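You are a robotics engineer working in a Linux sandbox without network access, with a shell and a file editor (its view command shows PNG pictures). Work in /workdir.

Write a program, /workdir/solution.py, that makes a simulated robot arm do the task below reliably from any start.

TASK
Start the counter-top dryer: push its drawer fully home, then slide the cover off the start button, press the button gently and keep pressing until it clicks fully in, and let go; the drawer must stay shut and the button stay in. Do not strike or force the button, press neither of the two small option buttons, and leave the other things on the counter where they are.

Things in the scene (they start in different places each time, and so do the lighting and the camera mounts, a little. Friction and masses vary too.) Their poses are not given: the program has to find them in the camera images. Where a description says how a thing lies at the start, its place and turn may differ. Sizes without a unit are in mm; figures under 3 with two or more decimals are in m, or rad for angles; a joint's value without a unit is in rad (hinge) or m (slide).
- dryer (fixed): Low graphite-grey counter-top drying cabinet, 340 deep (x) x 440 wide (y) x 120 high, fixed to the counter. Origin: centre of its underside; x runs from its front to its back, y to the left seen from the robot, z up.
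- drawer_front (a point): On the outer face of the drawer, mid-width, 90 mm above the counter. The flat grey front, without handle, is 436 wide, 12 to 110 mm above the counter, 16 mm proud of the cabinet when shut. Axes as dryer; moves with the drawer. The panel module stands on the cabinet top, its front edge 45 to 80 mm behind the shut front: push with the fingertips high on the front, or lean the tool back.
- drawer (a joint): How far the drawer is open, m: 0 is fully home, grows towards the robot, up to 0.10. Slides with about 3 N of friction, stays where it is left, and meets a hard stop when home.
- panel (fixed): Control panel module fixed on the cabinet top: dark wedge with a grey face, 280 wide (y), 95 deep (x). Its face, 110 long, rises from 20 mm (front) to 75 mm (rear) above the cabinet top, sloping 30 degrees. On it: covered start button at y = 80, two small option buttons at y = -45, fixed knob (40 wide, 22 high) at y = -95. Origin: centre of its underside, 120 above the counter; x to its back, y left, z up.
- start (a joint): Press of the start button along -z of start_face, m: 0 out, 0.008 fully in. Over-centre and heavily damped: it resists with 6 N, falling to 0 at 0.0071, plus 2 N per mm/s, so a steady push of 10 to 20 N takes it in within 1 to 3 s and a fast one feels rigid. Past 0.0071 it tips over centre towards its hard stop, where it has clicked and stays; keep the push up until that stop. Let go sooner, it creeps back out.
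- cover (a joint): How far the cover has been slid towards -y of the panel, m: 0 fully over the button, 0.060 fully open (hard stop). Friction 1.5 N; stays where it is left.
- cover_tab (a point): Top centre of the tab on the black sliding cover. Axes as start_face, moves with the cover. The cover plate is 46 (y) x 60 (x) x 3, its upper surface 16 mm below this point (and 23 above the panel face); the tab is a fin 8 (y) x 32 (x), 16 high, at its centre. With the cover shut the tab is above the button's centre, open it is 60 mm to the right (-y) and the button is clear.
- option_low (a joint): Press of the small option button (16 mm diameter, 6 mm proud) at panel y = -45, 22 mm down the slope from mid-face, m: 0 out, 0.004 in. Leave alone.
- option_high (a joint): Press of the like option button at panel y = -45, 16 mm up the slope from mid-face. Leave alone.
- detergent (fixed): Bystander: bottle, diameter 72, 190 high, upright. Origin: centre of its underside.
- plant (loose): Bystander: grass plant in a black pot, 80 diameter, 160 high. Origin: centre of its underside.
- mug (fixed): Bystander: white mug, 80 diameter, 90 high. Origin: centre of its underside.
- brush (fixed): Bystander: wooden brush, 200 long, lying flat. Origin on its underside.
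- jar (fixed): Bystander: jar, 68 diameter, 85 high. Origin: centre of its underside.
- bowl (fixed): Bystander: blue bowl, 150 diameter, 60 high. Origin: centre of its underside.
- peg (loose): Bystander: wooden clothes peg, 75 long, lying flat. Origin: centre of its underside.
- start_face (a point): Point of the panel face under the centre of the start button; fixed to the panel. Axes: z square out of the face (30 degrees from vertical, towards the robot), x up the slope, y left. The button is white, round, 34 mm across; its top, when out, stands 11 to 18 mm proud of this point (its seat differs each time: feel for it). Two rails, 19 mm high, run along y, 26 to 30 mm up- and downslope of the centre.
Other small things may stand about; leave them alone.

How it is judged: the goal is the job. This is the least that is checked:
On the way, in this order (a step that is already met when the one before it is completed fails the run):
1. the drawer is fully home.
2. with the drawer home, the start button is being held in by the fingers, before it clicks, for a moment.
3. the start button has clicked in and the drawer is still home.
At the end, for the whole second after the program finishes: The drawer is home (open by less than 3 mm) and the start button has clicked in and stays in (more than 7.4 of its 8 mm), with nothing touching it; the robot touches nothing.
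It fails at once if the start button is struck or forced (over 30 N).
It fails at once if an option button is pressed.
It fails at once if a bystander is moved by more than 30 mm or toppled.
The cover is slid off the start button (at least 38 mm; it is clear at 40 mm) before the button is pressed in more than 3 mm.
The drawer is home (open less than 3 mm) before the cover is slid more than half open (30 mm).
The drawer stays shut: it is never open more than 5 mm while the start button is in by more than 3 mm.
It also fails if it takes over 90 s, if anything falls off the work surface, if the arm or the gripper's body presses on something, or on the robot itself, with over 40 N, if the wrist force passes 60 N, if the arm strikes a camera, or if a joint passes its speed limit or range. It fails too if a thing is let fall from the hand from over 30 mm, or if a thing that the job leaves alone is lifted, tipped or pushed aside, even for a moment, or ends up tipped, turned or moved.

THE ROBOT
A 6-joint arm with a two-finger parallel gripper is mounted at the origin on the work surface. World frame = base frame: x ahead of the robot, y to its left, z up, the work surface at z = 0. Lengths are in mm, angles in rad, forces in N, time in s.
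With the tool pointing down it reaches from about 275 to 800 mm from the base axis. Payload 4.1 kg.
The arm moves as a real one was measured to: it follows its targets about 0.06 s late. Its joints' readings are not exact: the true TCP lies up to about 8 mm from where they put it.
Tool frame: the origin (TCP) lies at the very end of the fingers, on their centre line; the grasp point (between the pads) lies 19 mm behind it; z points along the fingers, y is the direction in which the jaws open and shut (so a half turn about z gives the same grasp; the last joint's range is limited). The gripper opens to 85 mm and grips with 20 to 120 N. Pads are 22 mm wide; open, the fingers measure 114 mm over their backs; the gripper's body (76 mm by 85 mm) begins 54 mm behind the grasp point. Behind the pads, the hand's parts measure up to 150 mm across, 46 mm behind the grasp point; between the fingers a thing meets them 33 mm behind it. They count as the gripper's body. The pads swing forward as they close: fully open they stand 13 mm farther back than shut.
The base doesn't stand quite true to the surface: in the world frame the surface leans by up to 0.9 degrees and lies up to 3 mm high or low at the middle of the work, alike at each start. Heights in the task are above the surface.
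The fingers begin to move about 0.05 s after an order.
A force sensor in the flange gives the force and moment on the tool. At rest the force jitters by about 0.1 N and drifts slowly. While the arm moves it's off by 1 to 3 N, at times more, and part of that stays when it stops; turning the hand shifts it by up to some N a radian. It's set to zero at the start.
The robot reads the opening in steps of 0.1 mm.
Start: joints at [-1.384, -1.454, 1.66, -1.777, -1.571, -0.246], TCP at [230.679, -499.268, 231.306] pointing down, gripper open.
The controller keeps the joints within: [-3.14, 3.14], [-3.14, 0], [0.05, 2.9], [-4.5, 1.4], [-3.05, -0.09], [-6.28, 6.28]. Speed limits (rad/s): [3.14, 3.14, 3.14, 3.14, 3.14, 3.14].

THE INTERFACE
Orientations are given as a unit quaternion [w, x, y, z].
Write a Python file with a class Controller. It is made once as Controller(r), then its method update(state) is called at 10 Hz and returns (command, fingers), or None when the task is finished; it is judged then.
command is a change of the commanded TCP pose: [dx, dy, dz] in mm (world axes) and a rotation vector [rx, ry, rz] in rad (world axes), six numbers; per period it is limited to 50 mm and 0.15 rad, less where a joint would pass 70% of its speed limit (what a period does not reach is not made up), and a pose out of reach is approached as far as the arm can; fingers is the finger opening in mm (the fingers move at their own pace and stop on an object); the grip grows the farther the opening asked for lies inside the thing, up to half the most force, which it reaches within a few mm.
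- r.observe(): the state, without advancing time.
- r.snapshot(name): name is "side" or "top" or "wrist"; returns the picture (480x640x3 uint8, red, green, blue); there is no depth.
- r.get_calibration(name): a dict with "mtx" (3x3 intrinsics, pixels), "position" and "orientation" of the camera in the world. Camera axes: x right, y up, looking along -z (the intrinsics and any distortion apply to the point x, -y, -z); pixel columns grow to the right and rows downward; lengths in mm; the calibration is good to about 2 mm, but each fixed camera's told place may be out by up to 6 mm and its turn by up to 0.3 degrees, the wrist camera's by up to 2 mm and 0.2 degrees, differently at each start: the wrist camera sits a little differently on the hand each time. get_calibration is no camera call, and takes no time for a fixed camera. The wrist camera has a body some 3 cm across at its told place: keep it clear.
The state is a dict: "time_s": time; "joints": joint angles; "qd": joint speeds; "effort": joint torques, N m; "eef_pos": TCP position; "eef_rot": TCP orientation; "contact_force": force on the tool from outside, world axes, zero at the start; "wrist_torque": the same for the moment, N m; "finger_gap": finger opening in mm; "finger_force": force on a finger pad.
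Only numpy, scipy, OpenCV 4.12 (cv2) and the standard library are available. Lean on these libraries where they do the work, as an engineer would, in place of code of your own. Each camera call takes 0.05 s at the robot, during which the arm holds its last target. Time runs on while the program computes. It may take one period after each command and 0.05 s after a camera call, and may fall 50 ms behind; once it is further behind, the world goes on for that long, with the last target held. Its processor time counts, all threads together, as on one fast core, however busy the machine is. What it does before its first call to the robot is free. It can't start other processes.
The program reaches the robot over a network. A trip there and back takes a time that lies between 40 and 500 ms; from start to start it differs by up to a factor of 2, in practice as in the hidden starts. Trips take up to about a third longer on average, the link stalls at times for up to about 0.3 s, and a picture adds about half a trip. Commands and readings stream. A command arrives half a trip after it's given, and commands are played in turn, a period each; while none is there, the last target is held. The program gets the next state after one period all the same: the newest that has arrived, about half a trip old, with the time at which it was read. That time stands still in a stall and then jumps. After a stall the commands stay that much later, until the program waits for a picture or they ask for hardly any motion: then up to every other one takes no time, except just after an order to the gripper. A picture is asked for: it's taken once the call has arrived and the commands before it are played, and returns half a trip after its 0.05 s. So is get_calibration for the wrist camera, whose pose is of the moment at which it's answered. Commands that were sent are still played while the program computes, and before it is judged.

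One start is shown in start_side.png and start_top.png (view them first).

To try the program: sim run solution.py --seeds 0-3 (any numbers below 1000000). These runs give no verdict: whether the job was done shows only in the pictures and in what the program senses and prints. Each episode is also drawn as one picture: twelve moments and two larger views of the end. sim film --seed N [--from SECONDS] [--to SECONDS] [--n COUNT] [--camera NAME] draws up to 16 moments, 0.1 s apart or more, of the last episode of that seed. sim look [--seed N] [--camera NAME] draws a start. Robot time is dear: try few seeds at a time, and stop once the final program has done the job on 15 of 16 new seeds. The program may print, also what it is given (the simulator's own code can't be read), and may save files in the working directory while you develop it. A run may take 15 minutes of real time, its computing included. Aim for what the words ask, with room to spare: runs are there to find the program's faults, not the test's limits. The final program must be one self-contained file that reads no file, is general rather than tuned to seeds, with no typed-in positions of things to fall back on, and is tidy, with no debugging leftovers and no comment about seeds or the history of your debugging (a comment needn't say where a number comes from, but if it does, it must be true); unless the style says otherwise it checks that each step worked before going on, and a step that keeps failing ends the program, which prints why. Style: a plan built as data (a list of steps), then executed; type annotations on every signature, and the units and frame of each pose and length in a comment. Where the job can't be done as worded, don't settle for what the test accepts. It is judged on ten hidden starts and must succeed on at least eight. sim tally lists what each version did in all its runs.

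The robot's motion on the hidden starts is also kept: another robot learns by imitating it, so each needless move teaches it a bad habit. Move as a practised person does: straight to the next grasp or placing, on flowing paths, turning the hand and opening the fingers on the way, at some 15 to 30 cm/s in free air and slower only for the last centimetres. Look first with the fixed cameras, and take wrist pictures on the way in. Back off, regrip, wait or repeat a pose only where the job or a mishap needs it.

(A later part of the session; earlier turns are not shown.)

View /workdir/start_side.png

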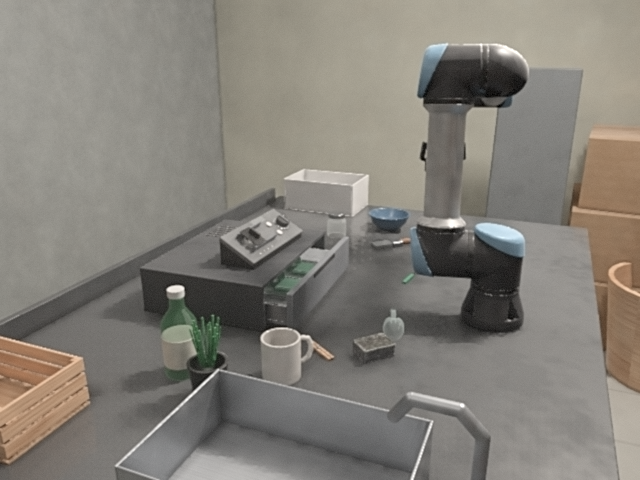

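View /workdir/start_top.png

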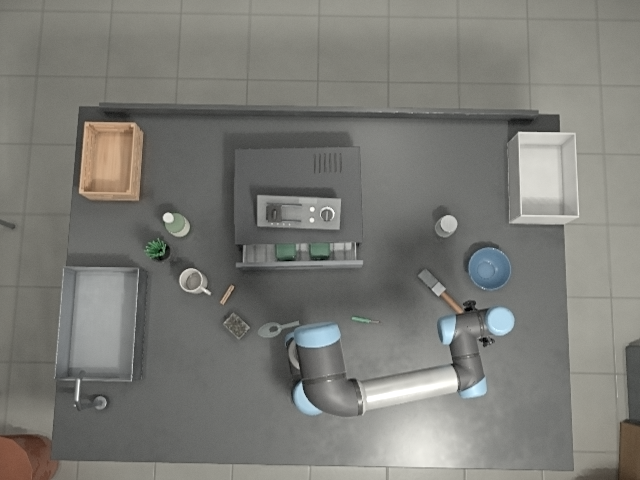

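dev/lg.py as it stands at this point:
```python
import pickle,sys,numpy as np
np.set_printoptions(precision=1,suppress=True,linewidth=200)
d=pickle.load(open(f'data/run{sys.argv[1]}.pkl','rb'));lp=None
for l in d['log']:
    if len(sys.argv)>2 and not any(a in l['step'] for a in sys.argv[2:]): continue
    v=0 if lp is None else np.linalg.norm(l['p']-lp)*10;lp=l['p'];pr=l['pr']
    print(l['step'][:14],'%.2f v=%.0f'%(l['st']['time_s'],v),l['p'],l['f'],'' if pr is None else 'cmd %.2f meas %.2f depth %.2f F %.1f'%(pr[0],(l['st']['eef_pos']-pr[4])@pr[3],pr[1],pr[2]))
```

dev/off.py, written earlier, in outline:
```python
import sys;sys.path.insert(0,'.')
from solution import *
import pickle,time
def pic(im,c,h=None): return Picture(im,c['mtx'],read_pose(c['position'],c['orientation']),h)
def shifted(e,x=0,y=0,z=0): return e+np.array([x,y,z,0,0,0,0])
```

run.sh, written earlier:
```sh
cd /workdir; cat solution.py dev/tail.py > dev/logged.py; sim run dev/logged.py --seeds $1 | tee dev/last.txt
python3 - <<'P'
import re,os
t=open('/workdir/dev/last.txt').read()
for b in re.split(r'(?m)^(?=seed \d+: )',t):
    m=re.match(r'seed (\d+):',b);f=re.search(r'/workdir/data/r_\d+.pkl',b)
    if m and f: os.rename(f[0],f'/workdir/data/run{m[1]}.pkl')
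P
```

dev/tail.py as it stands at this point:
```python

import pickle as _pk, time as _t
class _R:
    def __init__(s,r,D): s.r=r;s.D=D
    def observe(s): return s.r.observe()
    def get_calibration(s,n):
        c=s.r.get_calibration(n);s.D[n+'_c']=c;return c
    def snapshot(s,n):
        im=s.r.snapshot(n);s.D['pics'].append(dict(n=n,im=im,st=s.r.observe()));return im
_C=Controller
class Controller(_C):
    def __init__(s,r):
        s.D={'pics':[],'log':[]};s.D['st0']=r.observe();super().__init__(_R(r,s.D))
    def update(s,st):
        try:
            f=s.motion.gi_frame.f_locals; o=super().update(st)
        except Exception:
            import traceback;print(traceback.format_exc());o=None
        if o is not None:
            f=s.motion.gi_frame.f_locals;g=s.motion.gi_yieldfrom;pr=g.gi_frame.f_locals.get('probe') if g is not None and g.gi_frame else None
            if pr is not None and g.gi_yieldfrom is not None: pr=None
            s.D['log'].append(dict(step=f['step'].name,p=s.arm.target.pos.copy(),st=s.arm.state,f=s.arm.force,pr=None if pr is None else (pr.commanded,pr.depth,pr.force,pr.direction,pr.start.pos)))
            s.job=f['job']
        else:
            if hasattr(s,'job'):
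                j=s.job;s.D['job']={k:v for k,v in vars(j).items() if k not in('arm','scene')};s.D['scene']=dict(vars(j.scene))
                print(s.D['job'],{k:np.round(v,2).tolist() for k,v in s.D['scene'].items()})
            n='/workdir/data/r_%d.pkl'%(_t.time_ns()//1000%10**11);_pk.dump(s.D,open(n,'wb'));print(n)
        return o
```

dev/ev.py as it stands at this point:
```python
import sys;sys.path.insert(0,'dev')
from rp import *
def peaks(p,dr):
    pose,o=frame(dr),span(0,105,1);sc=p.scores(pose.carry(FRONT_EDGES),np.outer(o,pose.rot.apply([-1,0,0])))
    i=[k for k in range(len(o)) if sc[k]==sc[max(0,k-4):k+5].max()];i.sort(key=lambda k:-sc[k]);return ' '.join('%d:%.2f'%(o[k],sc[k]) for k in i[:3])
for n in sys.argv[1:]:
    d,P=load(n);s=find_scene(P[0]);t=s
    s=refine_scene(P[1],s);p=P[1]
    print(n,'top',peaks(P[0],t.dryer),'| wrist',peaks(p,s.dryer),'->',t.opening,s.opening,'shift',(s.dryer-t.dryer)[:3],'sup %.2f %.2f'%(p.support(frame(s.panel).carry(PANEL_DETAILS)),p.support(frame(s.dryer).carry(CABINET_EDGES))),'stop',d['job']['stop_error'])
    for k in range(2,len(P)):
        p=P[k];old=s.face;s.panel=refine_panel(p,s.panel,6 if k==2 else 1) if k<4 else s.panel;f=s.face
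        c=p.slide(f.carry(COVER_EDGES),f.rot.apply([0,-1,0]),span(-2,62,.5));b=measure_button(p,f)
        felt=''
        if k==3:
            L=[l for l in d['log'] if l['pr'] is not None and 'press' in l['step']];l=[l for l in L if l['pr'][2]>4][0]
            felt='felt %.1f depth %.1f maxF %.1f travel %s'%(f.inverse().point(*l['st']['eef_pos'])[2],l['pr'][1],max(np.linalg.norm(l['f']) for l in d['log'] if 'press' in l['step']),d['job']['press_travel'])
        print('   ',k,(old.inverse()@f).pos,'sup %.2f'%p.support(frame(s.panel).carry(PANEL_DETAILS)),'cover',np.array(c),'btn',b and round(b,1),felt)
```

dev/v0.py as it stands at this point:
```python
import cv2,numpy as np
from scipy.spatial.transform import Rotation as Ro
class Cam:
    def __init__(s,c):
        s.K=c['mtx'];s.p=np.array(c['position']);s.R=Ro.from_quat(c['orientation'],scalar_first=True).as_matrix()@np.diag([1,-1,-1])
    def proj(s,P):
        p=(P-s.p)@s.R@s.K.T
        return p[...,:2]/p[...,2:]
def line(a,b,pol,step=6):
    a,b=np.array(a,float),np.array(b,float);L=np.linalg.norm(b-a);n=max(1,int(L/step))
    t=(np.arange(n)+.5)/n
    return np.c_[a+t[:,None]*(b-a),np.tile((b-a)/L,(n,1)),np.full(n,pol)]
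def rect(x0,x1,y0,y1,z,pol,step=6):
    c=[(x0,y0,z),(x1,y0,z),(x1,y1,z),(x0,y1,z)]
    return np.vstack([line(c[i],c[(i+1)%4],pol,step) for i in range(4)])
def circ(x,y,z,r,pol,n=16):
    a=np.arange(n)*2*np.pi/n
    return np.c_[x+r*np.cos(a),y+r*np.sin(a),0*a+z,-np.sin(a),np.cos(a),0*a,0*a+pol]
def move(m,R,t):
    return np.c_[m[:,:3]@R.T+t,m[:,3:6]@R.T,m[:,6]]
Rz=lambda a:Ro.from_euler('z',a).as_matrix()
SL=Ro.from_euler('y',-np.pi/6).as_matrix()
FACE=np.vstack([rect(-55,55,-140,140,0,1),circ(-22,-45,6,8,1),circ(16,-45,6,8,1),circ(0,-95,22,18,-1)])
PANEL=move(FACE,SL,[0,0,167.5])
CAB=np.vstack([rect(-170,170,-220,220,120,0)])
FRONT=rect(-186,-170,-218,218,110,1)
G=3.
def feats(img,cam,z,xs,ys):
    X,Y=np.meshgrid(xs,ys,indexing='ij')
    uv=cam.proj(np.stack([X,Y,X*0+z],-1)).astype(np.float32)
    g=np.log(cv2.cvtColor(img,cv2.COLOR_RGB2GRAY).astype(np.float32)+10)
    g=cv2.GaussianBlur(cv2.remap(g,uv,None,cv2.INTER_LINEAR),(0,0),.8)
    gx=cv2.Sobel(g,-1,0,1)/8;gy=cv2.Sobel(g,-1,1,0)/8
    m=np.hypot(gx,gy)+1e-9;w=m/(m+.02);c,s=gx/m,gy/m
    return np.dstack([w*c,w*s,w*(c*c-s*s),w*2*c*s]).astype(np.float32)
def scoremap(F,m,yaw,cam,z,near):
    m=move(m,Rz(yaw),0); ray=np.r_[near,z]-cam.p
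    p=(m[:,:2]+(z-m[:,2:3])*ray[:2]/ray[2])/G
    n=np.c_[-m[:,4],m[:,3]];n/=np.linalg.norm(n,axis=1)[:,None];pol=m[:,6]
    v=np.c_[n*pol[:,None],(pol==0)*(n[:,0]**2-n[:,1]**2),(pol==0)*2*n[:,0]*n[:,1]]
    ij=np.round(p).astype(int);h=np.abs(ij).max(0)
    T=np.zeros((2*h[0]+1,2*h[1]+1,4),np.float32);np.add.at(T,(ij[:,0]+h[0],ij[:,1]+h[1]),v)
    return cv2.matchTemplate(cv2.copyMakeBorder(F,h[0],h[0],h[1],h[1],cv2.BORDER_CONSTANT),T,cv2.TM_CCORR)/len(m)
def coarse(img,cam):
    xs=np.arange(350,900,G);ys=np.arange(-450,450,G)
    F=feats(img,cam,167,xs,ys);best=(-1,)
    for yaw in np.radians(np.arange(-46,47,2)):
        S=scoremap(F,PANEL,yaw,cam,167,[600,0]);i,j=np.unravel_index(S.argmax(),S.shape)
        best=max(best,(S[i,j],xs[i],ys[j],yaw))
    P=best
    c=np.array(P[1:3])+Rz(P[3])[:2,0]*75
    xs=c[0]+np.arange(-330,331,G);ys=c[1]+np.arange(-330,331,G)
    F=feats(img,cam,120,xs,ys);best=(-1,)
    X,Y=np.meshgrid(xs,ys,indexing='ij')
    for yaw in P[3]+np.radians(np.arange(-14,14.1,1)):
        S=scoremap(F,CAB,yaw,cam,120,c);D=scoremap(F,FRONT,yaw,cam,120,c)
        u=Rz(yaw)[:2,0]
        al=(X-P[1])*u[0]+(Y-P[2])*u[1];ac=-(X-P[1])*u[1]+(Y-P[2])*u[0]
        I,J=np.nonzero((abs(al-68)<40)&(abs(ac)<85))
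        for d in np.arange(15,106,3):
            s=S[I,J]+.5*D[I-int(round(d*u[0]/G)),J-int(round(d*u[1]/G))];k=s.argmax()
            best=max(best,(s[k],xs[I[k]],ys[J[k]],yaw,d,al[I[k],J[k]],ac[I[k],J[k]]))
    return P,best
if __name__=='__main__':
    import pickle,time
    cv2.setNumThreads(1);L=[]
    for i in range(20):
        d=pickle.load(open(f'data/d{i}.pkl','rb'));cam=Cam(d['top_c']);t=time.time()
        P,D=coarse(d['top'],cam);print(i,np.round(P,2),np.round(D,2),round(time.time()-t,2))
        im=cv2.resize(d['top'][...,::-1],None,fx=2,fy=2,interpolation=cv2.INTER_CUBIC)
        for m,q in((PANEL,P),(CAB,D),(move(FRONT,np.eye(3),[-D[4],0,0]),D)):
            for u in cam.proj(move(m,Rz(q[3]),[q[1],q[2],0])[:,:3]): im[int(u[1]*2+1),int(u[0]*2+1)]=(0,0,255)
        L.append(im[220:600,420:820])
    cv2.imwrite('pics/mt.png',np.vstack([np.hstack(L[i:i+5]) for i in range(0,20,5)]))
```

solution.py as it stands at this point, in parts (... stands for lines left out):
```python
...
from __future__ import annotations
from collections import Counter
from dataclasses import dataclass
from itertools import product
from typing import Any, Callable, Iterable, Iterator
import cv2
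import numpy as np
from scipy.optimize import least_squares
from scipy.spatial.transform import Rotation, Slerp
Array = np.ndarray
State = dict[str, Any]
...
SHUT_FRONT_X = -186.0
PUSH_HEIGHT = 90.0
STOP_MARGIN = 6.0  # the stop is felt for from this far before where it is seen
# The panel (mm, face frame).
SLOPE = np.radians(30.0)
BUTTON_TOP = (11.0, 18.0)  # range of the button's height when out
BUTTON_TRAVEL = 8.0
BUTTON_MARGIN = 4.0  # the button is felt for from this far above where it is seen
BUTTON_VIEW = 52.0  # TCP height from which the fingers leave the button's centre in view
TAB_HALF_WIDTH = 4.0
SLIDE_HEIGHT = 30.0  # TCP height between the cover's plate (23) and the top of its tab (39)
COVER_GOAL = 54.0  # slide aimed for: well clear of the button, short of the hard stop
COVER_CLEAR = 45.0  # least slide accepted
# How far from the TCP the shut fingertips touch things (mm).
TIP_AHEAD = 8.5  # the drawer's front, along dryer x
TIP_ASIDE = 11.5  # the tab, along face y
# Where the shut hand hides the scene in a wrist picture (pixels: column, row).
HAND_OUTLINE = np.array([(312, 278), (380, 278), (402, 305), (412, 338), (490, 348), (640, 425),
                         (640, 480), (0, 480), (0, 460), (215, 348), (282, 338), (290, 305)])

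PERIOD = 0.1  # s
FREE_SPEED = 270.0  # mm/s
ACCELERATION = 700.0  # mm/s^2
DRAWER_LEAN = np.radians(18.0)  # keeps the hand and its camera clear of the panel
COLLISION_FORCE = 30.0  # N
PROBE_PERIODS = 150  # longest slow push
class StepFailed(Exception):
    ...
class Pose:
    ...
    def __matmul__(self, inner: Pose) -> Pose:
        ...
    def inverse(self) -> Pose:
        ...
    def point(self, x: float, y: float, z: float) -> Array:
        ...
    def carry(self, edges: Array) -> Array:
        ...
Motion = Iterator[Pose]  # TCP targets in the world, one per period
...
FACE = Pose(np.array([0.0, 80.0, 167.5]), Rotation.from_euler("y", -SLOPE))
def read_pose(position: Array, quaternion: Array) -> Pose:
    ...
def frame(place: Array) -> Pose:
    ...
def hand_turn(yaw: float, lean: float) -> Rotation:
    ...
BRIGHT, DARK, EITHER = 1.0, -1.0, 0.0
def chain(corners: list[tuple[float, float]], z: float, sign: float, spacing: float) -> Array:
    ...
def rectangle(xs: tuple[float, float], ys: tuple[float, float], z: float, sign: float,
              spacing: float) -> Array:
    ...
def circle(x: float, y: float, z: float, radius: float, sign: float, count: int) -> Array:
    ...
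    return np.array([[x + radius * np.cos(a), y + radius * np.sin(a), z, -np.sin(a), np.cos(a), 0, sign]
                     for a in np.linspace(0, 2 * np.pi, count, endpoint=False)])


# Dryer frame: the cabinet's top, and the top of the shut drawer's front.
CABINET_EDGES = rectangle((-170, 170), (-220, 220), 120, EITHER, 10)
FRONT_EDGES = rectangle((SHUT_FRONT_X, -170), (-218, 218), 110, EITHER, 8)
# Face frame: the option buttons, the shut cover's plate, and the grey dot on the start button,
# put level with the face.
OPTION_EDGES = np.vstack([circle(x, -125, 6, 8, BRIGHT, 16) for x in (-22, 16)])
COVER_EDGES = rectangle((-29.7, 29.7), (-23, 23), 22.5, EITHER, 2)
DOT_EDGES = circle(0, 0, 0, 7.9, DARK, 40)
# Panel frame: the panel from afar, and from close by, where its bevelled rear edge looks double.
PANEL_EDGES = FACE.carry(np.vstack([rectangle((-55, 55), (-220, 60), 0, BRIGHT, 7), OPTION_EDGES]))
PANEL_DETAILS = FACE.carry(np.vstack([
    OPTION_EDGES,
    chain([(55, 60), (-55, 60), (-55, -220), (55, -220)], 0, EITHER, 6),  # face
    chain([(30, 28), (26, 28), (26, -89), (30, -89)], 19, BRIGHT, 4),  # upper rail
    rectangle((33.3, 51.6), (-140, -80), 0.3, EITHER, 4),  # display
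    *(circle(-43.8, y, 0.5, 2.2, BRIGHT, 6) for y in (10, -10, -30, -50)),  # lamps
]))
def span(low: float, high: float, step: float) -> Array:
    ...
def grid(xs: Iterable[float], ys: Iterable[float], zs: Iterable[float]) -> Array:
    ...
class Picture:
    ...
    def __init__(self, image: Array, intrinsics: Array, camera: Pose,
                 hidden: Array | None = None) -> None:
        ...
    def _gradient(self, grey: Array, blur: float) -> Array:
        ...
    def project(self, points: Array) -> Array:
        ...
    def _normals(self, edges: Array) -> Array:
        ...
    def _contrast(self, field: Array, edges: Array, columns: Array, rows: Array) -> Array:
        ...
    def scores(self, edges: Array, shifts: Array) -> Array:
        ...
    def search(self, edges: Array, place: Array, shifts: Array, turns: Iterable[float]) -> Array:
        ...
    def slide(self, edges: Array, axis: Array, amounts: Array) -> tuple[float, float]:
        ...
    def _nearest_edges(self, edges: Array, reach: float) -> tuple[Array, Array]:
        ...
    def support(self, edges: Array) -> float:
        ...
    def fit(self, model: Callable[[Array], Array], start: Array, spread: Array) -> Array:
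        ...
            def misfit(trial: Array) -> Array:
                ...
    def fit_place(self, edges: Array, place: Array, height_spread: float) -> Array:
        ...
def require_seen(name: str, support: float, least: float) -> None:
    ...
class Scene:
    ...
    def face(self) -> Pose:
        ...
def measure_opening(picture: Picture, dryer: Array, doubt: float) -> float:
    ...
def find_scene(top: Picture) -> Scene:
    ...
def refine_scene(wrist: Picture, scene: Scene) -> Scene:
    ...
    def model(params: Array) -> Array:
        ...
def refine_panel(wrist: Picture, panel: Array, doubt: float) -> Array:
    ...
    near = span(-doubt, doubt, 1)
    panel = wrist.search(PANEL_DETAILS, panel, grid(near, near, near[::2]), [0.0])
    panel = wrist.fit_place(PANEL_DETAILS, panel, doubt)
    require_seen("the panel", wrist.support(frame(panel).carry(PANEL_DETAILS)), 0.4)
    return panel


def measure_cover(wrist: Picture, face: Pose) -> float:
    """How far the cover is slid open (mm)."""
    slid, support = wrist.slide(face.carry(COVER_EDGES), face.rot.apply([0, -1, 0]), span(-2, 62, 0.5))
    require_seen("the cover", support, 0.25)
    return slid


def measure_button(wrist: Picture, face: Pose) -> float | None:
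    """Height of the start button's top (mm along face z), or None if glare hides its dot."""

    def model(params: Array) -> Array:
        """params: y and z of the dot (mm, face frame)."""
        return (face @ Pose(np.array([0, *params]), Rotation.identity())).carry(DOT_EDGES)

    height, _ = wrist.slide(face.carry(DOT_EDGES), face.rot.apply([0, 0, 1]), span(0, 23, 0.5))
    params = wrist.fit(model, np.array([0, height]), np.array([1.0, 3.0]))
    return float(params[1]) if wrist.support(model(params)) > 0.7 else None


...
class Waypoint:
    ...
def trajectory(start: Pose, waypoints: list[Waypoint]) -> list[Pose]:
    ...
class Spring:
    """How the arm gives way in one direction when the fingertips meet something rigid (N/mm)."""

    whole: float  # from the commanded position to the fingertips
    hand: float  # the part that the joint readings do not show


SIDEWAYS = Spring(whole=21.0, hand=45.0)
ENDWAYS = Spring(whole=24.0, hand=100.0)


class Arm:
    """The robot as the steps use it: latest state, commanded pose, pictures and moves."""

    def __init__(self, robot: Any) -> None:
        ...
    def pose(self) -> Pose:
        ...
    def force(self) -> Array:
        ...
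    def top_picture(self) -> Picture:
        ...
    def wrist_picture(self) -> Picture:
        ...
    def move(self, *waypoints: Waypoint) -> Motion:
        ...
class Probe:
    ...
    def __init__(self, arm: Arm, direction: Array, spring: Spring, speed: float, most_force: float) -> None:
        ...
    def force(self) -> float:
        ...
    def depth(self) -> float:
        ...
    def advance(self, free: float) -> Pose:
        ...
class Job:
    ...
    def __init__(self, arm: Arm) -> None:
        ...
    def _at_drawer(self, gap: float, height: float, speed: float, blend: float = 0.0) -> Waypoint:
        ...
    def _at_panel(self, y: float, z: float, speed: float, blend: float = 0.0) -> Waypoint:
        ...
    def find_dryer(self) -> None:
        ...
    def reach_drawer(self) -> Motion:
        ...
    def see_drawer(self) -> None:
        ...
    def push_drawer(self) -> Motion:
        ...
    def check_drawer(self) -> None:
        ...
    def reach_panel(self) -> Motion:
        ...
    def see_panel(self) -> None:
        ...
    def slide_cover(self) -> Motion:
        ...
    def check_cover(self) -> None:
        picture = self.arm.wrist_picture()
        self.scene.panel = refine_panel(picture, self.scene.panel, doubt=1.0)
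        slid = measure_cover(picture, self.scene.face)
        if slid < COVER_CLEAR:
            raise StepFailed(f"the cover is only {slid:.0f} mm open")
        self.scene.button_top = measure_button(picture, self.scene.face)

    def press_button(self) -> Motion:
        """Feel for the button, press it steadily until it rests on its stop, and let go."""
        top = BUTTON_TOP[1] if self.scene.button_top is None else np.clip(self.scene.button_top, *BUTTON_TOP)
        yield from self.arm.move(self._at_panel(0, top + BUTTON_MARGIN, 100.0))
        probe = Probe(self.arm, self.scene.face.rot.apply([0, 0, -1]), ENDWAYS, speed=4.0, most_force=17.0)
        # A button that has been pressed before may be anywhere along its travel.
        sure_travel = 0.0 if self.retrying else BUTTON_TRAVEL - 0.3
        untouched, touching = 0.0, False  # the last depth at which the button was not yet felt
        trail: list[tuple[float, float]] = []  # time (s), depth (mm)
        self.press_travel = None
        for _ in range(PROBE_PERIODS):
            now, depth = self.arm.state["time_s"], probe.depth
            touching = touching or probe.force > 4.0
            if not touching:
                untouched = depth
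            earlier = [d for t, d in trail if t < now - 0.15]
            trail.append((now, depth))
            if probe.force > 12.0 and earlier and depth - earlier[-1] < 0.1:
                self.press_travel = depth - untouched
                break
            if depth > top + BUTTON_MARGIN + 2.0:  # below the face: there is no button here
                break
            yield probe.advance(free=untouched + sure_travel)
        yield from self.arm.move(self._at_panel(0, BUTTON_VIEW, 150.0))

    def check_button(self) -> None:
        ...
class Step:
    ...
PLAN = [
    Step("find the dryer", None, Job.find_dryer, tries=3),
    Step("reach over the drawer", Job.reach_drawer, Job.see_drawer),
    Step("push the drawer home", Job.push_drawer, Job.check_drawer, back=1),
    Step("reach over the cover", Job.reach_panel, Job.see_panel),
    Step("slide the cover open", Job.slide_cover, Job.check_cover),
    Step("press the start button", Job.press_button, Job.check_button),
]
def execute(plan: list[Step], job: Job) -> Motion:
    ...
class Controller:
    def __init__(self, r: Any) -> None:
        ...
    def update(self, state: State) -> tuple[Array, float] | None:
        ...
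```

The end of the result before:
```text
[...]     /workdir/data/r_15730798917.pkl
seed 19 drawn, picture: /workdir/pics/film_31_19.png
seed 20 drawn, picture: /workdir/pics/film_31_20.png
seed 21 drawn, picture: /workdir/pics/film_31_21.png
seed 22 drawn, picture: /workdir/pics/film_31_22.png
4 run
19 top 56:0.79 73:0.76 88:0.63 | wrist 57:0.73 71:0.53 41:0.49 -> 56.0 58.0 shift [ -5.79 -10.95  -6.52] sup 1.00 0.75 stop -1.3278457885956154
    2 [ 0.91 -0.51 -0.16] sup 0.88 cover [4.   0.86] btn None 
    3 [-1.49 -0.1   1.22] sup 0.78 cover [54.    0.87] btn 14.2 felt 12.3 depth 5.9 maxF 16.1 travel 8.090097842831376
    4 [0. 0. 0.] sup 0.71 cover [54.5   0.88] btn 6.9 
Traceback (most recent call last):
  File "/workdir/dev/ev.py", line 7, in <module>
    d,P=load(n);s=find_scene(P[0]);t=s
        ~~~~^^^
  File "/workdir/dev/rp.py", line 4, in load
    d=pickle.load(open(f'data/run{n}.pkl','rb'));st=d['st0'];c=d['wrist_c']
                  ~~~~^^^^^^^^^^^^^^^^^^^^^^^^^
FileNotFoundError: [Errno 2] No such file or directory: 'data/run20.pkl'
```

```bash
cd /workdir; sed -i "s/np.round(v,2).tolist() for/v is not None and np.round(v,2).tolist() for/" dev/tail.py; python3 dev/ev.py 21 22; sim film --seed 20 --from 8.5 --to 14.9 --n 16 --camera wrist
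```

View /workdir/pics/film_31_20.png

```text
21 top 38:0.90 57:0.67 23:0.64 | wrist 36:0.73 21:0.51 51:0.48 -> 38.0 38.0 shift [-13.8  -17.23  -6.33] sup 0.94 1.00 stop -2.3272612488932403
    2 [ 1.21 -0.67  0.58] sup 0.87 cover [2.5  0.66] btn None 
    3 [-1.02 -0.04  1.17] sup 0.87 cover [54.5   0.98] btn 15.2 felt 12.6 depth 6.5 maxF 15.0 travel 8.293440025491165
    4 [0. 0. 0.] sup 0.79 cover [55.    0.98] btn 7.9 
22 top 33:0.92 44:0.76 55:0.69 | wrist 34:0.77 18:0.53 49:0.48 -> 33.0 35.0 shift [-2.3  -1.49 -6.15] sup 0.99 0.98 stop -1.9272458193228816
    2 [-0.18 -1.55 -0.12] sup 0.76 cover [6.   0.74] btn None 
    3 [-0.79 -0.11  0.84] sup 0.83 cover [55.    0.98] btn 19.5 felt 17.2 depth 4.7 maxF 21.9 travel 8.086540772808672
    4 [0. 0. 0.] sup 0.81 cover [55.5   0.97] btn 11.7 
picture: /workdir/pics/part_0_20.png
```

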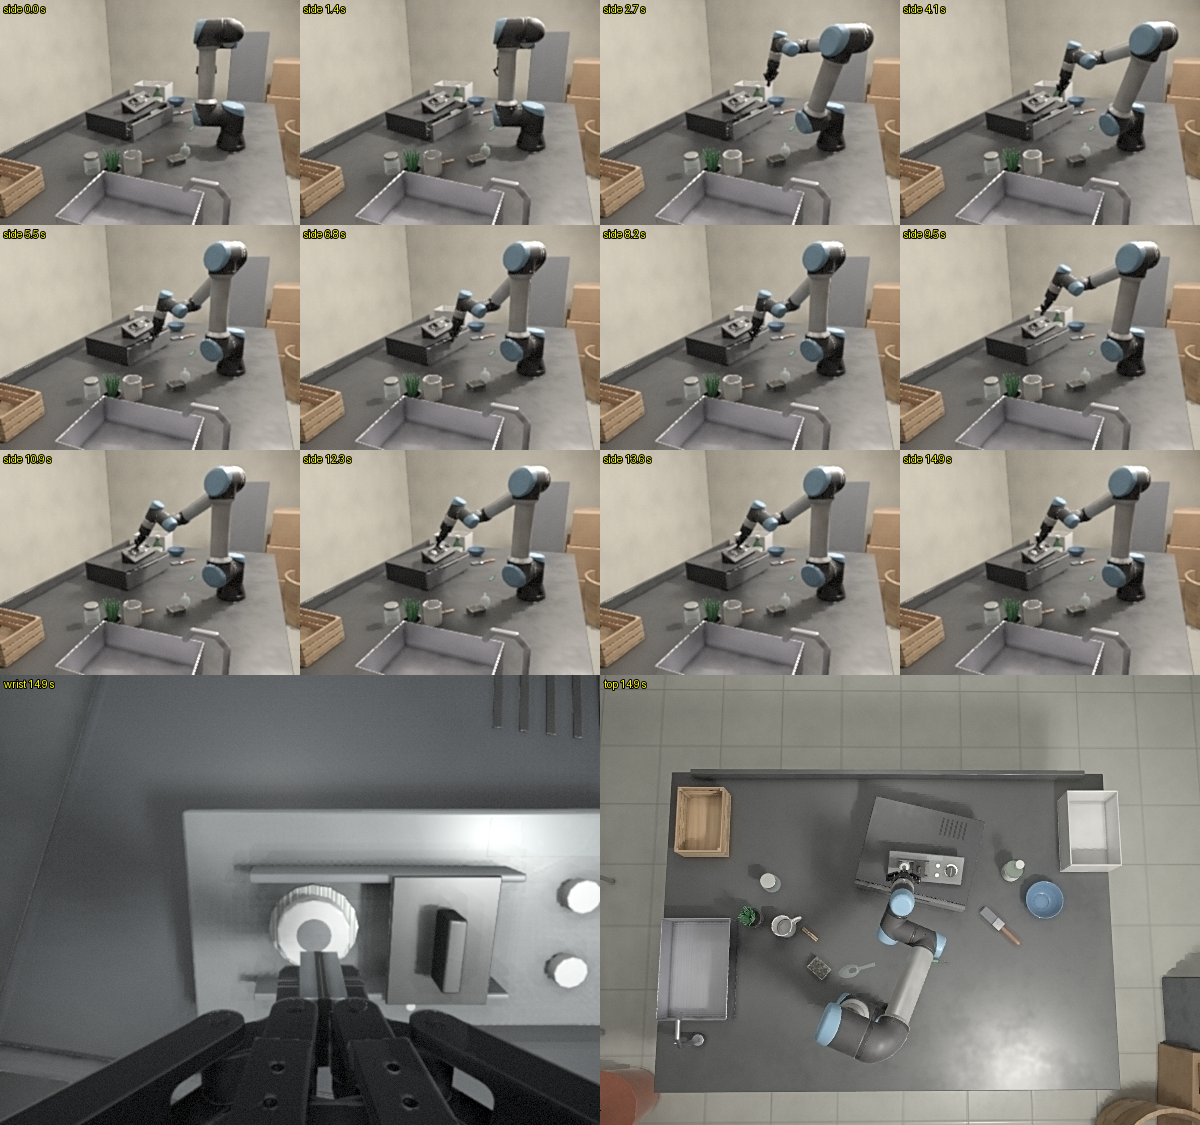

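```bash
cd /workdir; python3 dev/lg.py 22 press | cut -c15-130 | tail -48; python3 - <<'E'
s=open('solution.py').read()
def R(a,b):
    global s
    assert s.count(a)==1,a
    s=s.replace(a,b)
def B(a,b,new):
    global s
    i=s.index(a);j=s.index(b,i) if b else len(s)
    s=s[:i]+new+s[j:]
R("COVER_EDGES = rectangle((-29.7, 29.7), (-23, 23), 22.5, EITHER, 2)",
"""COVER_EDGES = np.vstack([chain([(-length, y), (length, y)], z, EITHER, 2)
                         for length, half, z in ((29, 23, 22.5), (15, TAB_HALF_WIDTH, 38.5)) for y in (-half, half)])""")
R("""the shut cover's plate, and the grey dot on the start button,
# put level""","""the sides of the shut cover's plate and tab, and the grey dot
# on the start button, put level""")
B("def measure_cover","def measure_button",'''def measure_cover(wrist: Picture, face: Pose, least: float) -> float:
    """How far the cover is slid open (mm), given that it is at least `least`."""
    slid, support = wrist.slide(face.carry(COVER_EDGES), face.rot.apply([0, -1, 0]), span(least, 62, 0.5))
    require_seen("the cover", support, 0.25)
    return slid


''')
B("        slid = measure_cover(picture","    def press_button",'''        self.scene.button_top = measure_button(picture, self.scene.face)
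        # The button's dot only shows once the cover is at least half open.
        slid = measure_cover(picture, self.scene.face, least=0.0 if self.scene.button_top is None else 30.0)
        if slid < COVER_CLEAR:
            raise StepFailed(f"the cover is only {slid:.0f} mm open")

''')
R("or None if glare hides its dot","or None if its dot is not seen")
R("(312, 278), (380, 278)","(312, 284), (380, 284)")
R("BUTTON_VIEW = 52.0","BUTTON_VIEW = 56.0")
R("TIP_AHEAD = 8.5","TIP_AHEAD = 9.5")
R("np.clip(self.scene.button_top, *BUTTON_TOP)","max(self.scene.button_top, BUTTON_TOP[0])")
open('solution.py','w').write(s)
E
sed -i 's/^    d,P=load(n);s=find/    d,P=load(n);s=find/' dev/ev.py; python3 dev/ev.py 2 3 6 7 18 19 21 22 | grep cover | cut -c30-85;  bash dev/run.sh 20;  python3 dev/ev.py 20
```

```text
 12.69 v=51 [539.2  96.4 181.7] [-0.3 -0.   0.4] 
 12.79 v=13 [539.8  96.6 180.5] [-0.  -0.2  0.9] 
 12.89 v=0 [539.8  96.6 180.5] [-0.4  0.   1. ] cmd 0.00 meas -10.82 depth -10.83 F 1.0
 12.99 v=4 [540.   96.7 180.2] [0.  0.4 1.1] cmd 0.40 meas -3.97 depth -3.98 F 0.9
 13.09 v=4 [540.2  96.7 179.8] [-0.4  0.1  0.5] cmd 0.80 meas -0.57 depth -0.58 F 0.7
 13.19 v=4 [540.3  96.8 179.5] [-0.5  0.1  0.7] cmd 1.20 meas 0.08 depth 0.07 F 0.8
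 13.29 v=4 [540.5  96.8 179.2] [-0.4  0.4  1. ] cmd 1.60 meas 0.16 depth 0.15 F 1.1
 13.39 v=4 [540.7  96.9 178.8] [-0.3  0.7  0.5] cmd 2.00 meas 0.54 depth 0.53 F 0.5
 13.48 v=4 [540.9  96.9 178.5] [-0.3  0.2  0.5] cmd 2.40 meas 0.91 depth 0.91 F 0.5
 13.59 v=4 [541.1  97.  178.1] [-0.1 -0.   0.9] cmd 2.80 meas 1.34 depth 1.34 F 0.8
 13.69 v=4 [541.3  97.  177.8] [-0.4  0.3  0.7] cmd 3.20 meas 1.74 depth 1.73 F 0.8
 13.78 v=4 [541.5  97.1 177.4] [-0.2  0.6  0.8] cmd 3.60 meas 2.12 depth 2.11 F 0.7
 13.89 v=4 [541.7  97.2 177.1] [-0.4  0.6  0.9] cmd 4.00 meas 2.55 depth 2.54 F 0.9
 13.99 v=4 [541.9  97.2 176.7] [-0.2  0.6  1.1] cmd 4.40 meas 2.94 depth 2.93 F 1.0
 14.09 v=4 [542.1  97.3 176.4] [-0.4  0.4  0.9] cmd 4.80 meas 3.34 depth 3.33 F 0.9
 14.18 v=4 [542.3  97.3 176. ] [-0.7  0.4  0.7] cmd 5.20 meas 3.71 depth 3.71 F 0.9
 14.29 v=4 [542.5  97.4 175.7] [-0.5  0.3  0.5] cmd 5.60 meas 4.14 depth 4.14 F 0.7
 14.39 v=4 [542.7  97.4 175.3] [-0.8 -0.2  0.7] cmd 6.00 meas 4.54 depth 4.53 F 1.0
 14.49 v=4 [542.8  97.5 175. ] [-9.  -1.4  7.6] cmd 6.40 meas 4.78 depth 4.67 F 11.1
 14.59 v=4 [543.   97.5 174.7] [-11.1  -1.9   8.7] cmd 6.80 meas 5.07 depth 4.94 F 13.1
 14.69 v=4 [543.2  97.6 174.3] [-11.6  -2.    9.3] cmd 7.20 meas 5.43 depth 5.29 F 13.9
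 14.79 v=4 [543.4  97.7 174. ] [-12.4  -2.2   9.3] cmd 7.60 meas 5.82 depth 5.67 F 14.3
 14.89 v=4 [543.6  97.7 173.6] [-12.3  -2.5   9.1] cmd 8.00 meas 6.21 depth 6.07 F 14.1
 14.99 v=4 [543.8  97.8 173.3] [-11.8  -2.6   9.2] cmd 8.40 meas 6.63 depth 6.49 F 14.0
 15.09 v=4 [544.   97.8 172.9] [-11.6  -2.2   8.9] cmd 8.80 meas 7.02 depth 6.88 F 13.6
 15.19 v=4 [544.2  97.9 172.6] [-10.8  -2.3   9.3] cmd 9.20 meas 7.42 depth 7.28 F 13.6
 15.28 v=4 [544.4  97.9 172.2] [-11.   -2.3   8.8] cmd 9.60 meas 7.81 depth 7.67 F 13.2
 15.39 v=4 [544.6  98.  171.9] [-10.6  -1.9   8.7] cmd 10.00 meas 8.24 depth 8.11 F 12.9
 15.49 v=4 [544.8  98.  171.5] [-10.1  -2.    8.3] cmd 10.40 meas 8.65 depth 8.52 F 12.3
 15.59 v=4 [545.   98.1 171.2] [-10.   -2.2   8.5] cmd 10.80 meas 9.05 depth 8.93 F 12.5
 15.69 v=4 [545.2  98.2 170.8] [-10.   -2.2   7.8] cmd 11.20 meas 9.46 depth 9.35 F 11.9
 15.79 v=4 [545.3  98.2 170.5] [-9.4 -2.2  7.7] cmd 11.60 meas 9.87 depth 9.76 F 11.5
 15.88 v=4 [545.5  98.3 170.1] [-9.1 -1.8  7.3] cmd 12.00 meas 10.25 depth 10.14 F 11.0
 15.99 v=4 [545.7  98.3 169.8] [-8.5 -2.2  7.1] cmd 12.40 meas 10.70 depth 10.59 F 10.6
 16.09 v=4 [545.9  98.4 169.5] [-8.  -1.5  6.4] cmd 12.80 meas 11.11 depth 11.01 F 9.6
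 16.19 v=1 [546.   98.4 169.3] [-7.4 -1.7  5.9] cmd 12.94 meas 11.52 depth 11.43 F 8.9
 16.29 v=0 [546.   98.4 169.3] [-7.  -1.7  5.8] cmd 12.94 meas 11.93 depth 11.84 F 8.6
 16.39 v=0 [546.   98.4 169.3] [-6.2 -1.4  5.4] cmd 12.97 meas 12.34 depth 12.26 F 7.8
 16.49 v=3 [546.2  98.4 169. ] [-5.9 -1.2  5.3] cmd 13.30 meas 12.67 depth 12.59 F 7.6
 16.59 v=0 [546.2  98.4 169. ] [-7.9 -1.3  6.5] cmd 13.31 meas 12.70 depth 12.61 F 9.6
 16.69 v=0 [546.2  98.4 169. ] [-7.9 -1.3  6.7] cmd 13.32 meas 12.71 depth 12.61 F 9.8
 16.79 v=12 [545.6  98.3 170.1] [-13.4  -1.9  11.1] 
 16.88 v=49 [543.2  97.6 174.3] [-17.1  -2.7  13.5] 
 16.99 v=96 [538.6  96.3 182.6] [-16.7  -2.8  13. ] 
 17.09 v=118 [532.9  94.6 192.9] [-0.2  0.1  0.6] 
 17.19 v=96 [528.3  93.3 201.2] [ 0.1 -0.1  0.2] 
 17.29 v=49 [525.9  92.6 205.5] [-0.1 -0.6 -0.3] 
 17.39 v=12 [525.4  92.5 206.5] [ 0.2  0.6 -0.8] 
 0.92 cover [5.   0.81] btn None 
 0.84 cover [59.    0.92] btn None felt 12.3 depth 0.0 m
 0.72 cover [2.5  0.91] btn None 
 0.64 cover [58.   0.9] btn None felt 12.3 depth 4.0 max
 0.93 cover [9.5  0.65] btn None 
 0.88 cover [54.   0.7] btn None felt 11.5 depth 11.0 ma
er [55.    0.67] btn 7.8 
 0.73 cover [1.   0.98] btn None 
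 0.65 cover [53.5   0.74] btn None felt 12.5 depth 10.3 
er [54.5   0.85] btn 7.9 
 0.96 cover [7.5  0.73] btn None 
 0.88 cover [55.    0.58] btn None felt 15.7 depth 6.4 m
er [56.    0.77] btn 11.3 
 0.88 cover [4.   0.91] btn None 
 0.78 cover [54.    0.86] btn 14.2 felt 12.3 depth 5.9 m
er [55.    0.87] btn 6.7 
 0.87 cover [2.   0.93] btn None 
 0.87 cover [54.5   0.99] btn 15.2 felt 12.6 depth 6.5 m
er [55.    0.98] btn 7.6 
 0.76 cover [6.   0.96] btn None 
 0.83 cover [55.    0.88] btn 19.5 felt 17.2 depth 4.7 m
er [55.5   0.86] btn 11.4 
seed 20: ran (19.77 s, 0.25 s of it while the program computed)
  peaks (forces smoothed over 0.04 s; joint_speed as a share of its limit): {'wrist_N': 30.44, 'joint_speed': 0.28}
  printed:
    The drawer is home, the cover is open and the start button has clicked in.
    {'retrying': False, 'stop_error': 1.7212958968126744, 'press_travel': 8.41253922654491} {'dryer': [668.12, -121.43, -5.82, -0.23], 'panel': [585.92, -138.83, -3.66, -0.1], 'opening': 37.0, 'button_top': 14.41}
    /workdir/data/r_15813359691.pkl
seed 20 drawn, picture: /workdir/pics/film_32_20.png
1 run
20 top 35:0.83 48:0.75 19:0.67 | wrist 35:0.73 20:0.54 0:0.46 -> 35.0 37.0 shift [-1.28 10.78 -5.82] sup 1.00 0.88 stop 1.7212958968126744
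    2 [ 1.65 -1.03  1.98] sup 0.70 cover [2.5  0.82] btn None 
    3 [-1.46  0.12  0.41] sup 0.67 cover [55.5   0.78] btn 14.4 felt 12.6 depth 5.8 maxF 19.2 travel 8.41253922654491
    4 [0. 0. 0.] sup 0.61 cover [56.    0.74] btn 6.7
```

```bash
cd /workdir; python3 - <<'E'
s=open('solution.py').read()
def R(a,b):
    global s
    assert s.count(a)==1,a
    s=s.replace(a,b)
R("ENDWAYS = Spring(whole=24.0, hand=100.0)","ENDWAYS = Spring(whole=34.0, hand=100.0)")
R("most_force=17.0","most_force=21.0")
R("probe.force > 12.0 and earlier","probe.force > 9.0 and earlier")
open('solution.py','w').write(s)
E
mkdir -p looks; for s in $(seq 200 279); do f=$(sim look --seed $s --camera top | sed 's/picture: //'); mv $f looks/$s.png; done
cat > dev/lk.py <<'E'
import sys;sys.path.insert(0,'dev')
from off import *
import glob
c=pickle.load(open('data/d0.pkl','rb'))['top_c'];A=[];T=[]
for f in sorted(glob.glob('looks/*.png')):
    im=cv2.imread(f)[...,::-1].copy();p=pic(im,c)
    try: s=find_scene(p)
    except StepFailed as e: print(f,e);continue
    rel=(frame(s.dryer).inverse()@frame(s.panel)).pos
    A.append([*s.panel[[0,1]],np.degrees(s.panel[3]),rel[0],rel[1],np.degrees(s.panel[3]-s.dryer[3]),s.opening,p.support(frame(s.panel).carry(PANEL_EDGES)),p.support(frame(s.dryer).carry(CABINET_EDGES))])
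    u=p.project(np.r_[s.dryer[:2],120]).astype(int)*2
    T.append(cv2.resize(draw(im,p,frame(s.panel).carry(PANEL_EDGES),frame(s.dryer).carry(CABINET_EDGES),frame(s.dryer).carry(shifted(FRONT_EDGES,-s.opening)))[u[1]-150:u[1]+190,u[0]-170:u[0]+170],(240,240),interpolation=cv2.INTER_AREA))
A=np.array(A);print(len(A));print(np.sort(A,0)[:4]);print(np.sort(A,0)[-4:])
T+=[T[0]*0]*(-len(T)%10)
cv2.imwrite('pics/mt.png',np.vstack([np.hstack(T[i:i+10]) for i in range(0,len(T),10)]))
E
python3 dev/lk.py
```

View /workdir/pics/mt.png

```text
80
[[ 547.13 -207.05  -30.76 -106.56  -77.58   -8.58   28.      0.9     0.67]
 [ 562.15 -183.5   -27.6   -80.67  -38.6    -8.21   30.      0.95    0.67]
 [ 567.73 -171.23  -23.19  -79.74  -36.94   -7.99   31.      0.95    0.68]
 [ 572.27 -155.26  -22.79  -79.63  -36.58   -7.76   32.      0.97    0.69]]
[[665.61 145.2   20.18 -68.62  36.35   8.04  63.     1.     0.99]
 [673.44 150.65  20.93 -68.6   36.7    8.04  70.     1.     0.99]
 [674.67 152.87  20.93 -68.58  38.23   8.05  72.     1.     0.99]
 [675.73 154.49  25.   -67.9   39.61   8.24  91.     1.     1.  ]]
```

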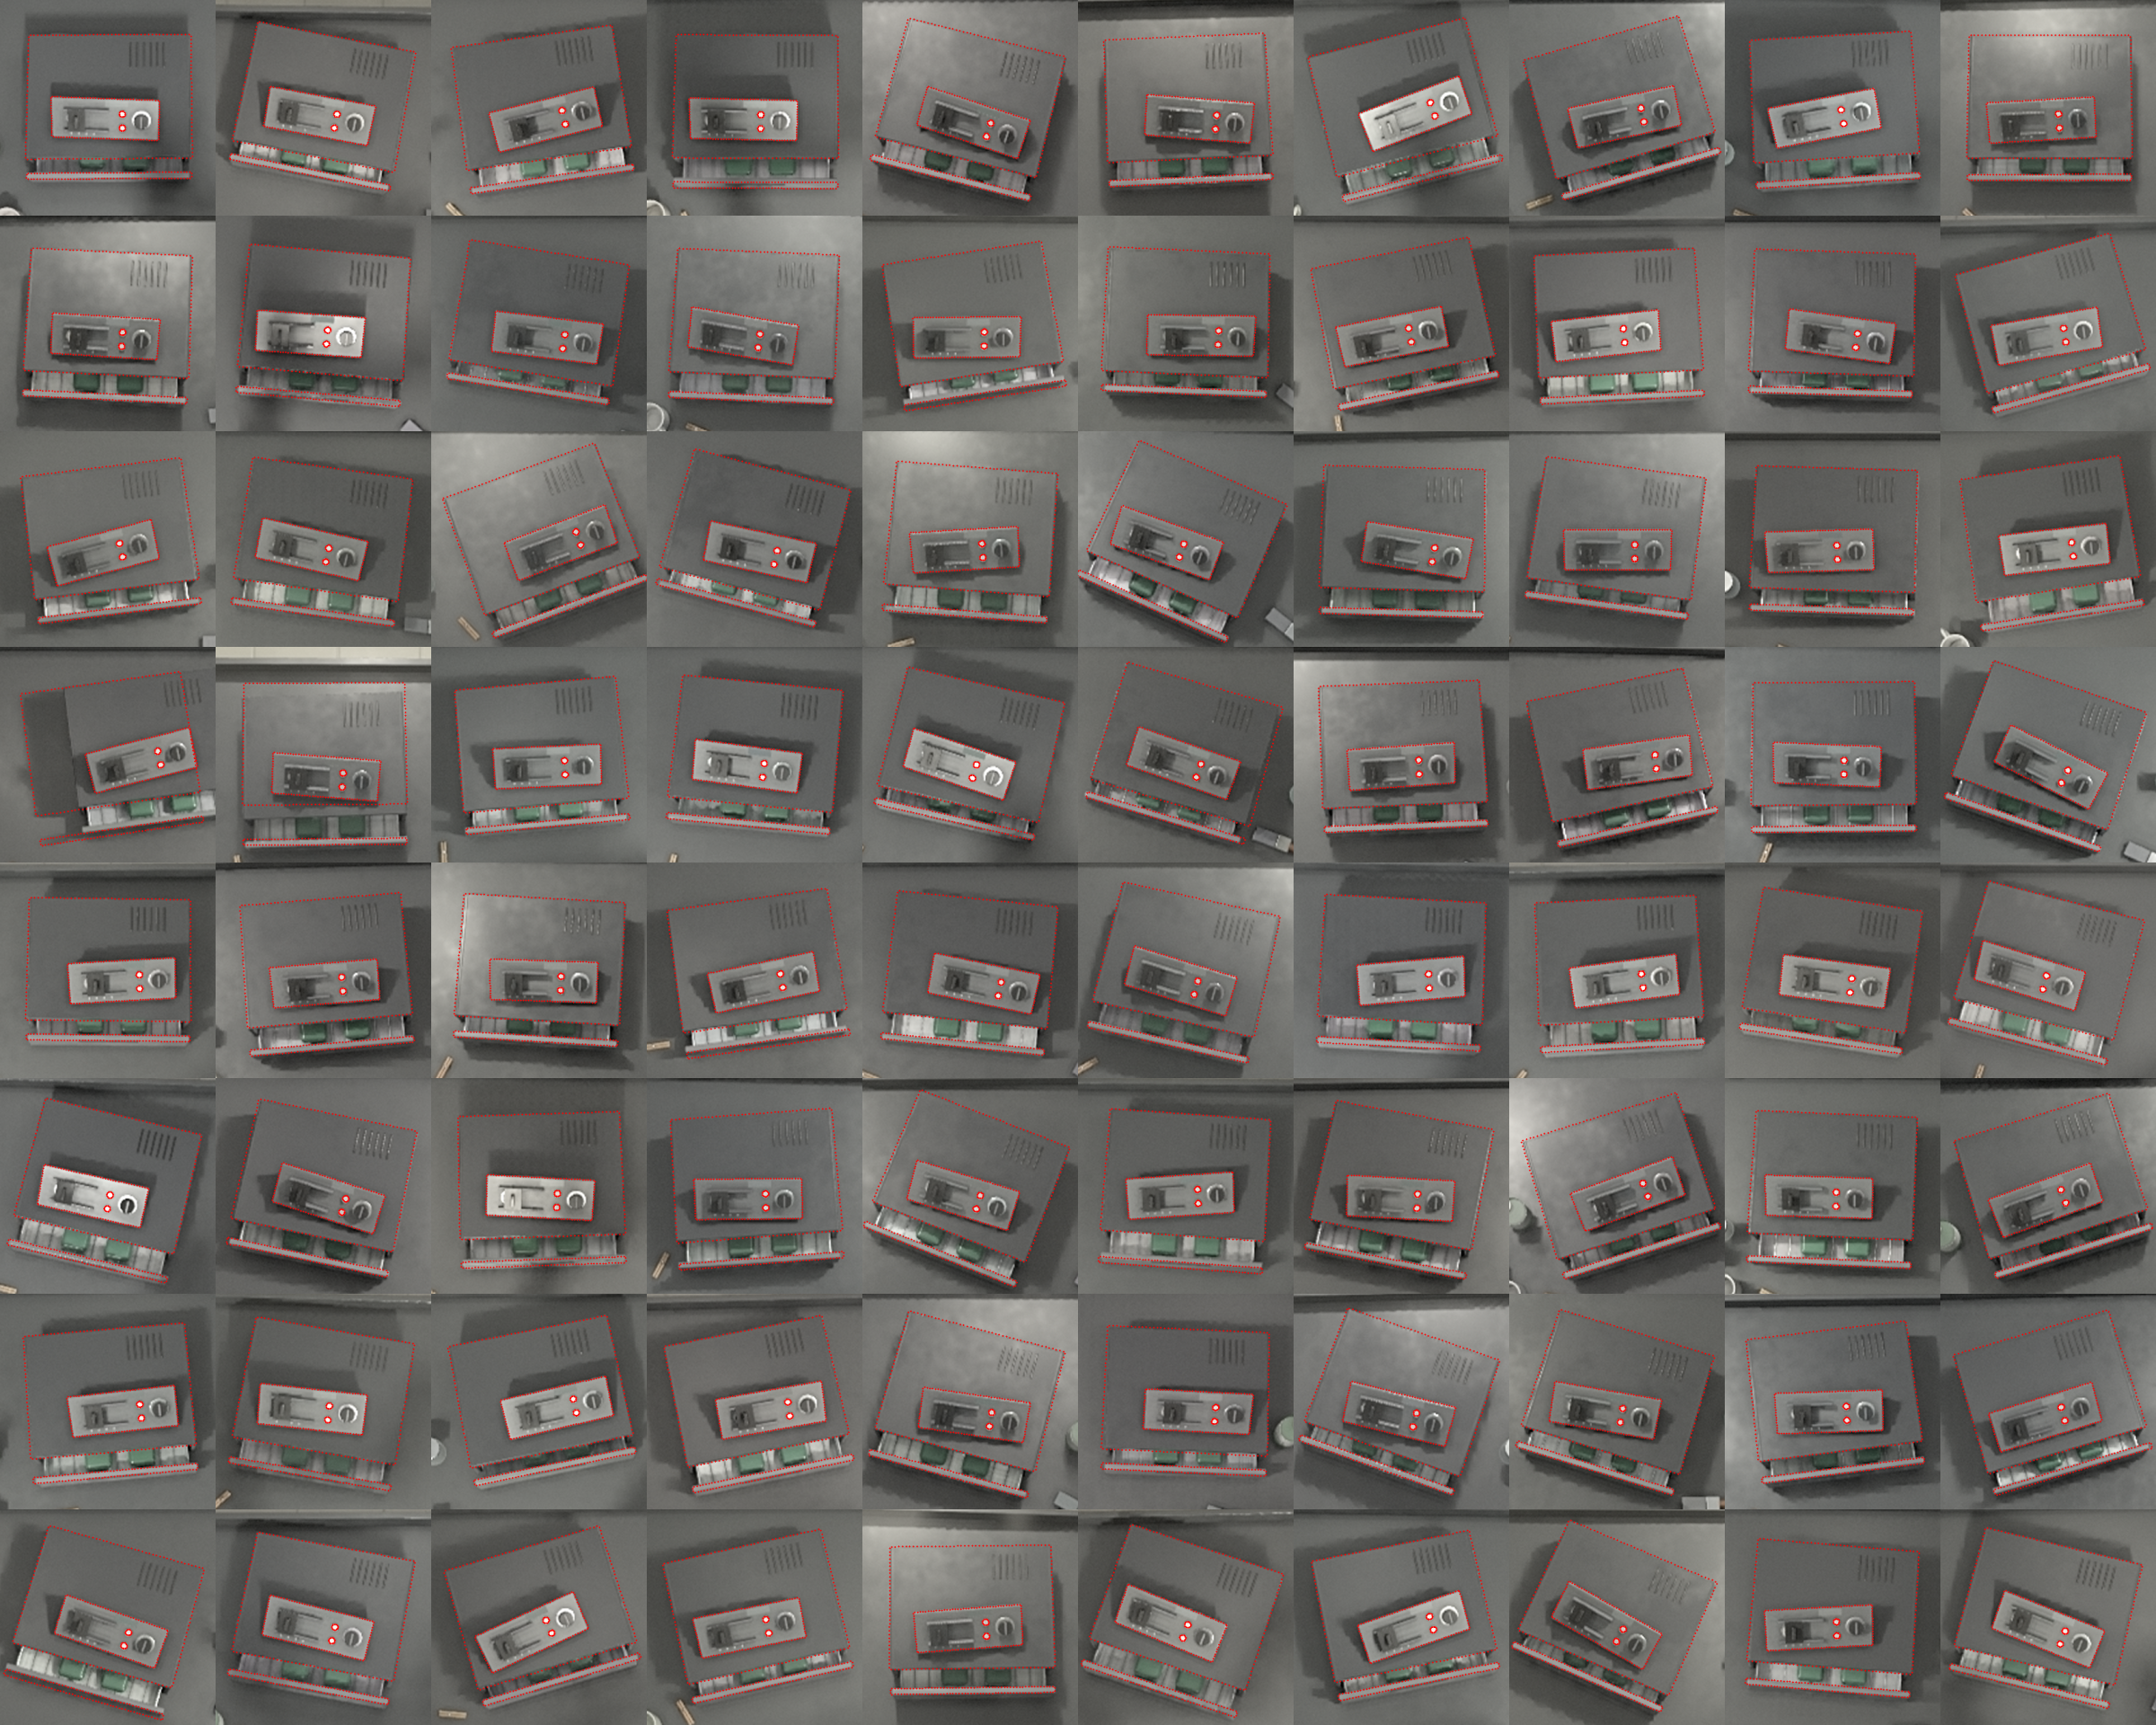

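```bash
cd /workdir; cat > dev/v.py <<'E'
import sys;sys.path.insert(0,'dev')
from off import *
acc=0
X,Y=np.meshgrid(np.arange(170,20,-.25),np.arange(-20,-220,-.25),indexing='ij')
for i in range(20):
    d=pickle.load(open(f'data/d{i}.pkl','rb'));p=pic(d['top'],d['top_c']);s=find_scene(p);f=frame(s.dryer)
    uv=p.project(f.pos+f.rot.apply(np.stack([X,Y,0*X+120],-1).reshape(-1,3))).reshape(*X.shape,2).astype(np.float32)
    g=cv2.remap(cv2.cvtColor(d['top'],7).astype(np.float32),uv,None,cv2.INTER_CUBIC);acc=acc+g/np.median(g)/20
from scipy.signal import find_peaks
pr=acc[(X[:,0]>80)&(X[:,0]<120)].mean(0);k=find_peaks(-pr,prominence=.06)[0];print(Y[0,k]);
c=acc[:,k].mean(1);print(X[c<(c.min()+1)/2,0][[0,-1]]); print(np.round(pr[k[0]-32:k[0]+33:4],2))
E
python3 dev/v.py
```

```text
[ -60.25  -78.    -96.75 -115.5  -133.75 -152.  ]
[148.    20.25]
[1.01 1.   0.98 0.95 0.92 0.9  0.88 0.87 0.86 0.87 0.88 0.9  0.92 0.95 0.98 1.   1.01]
```

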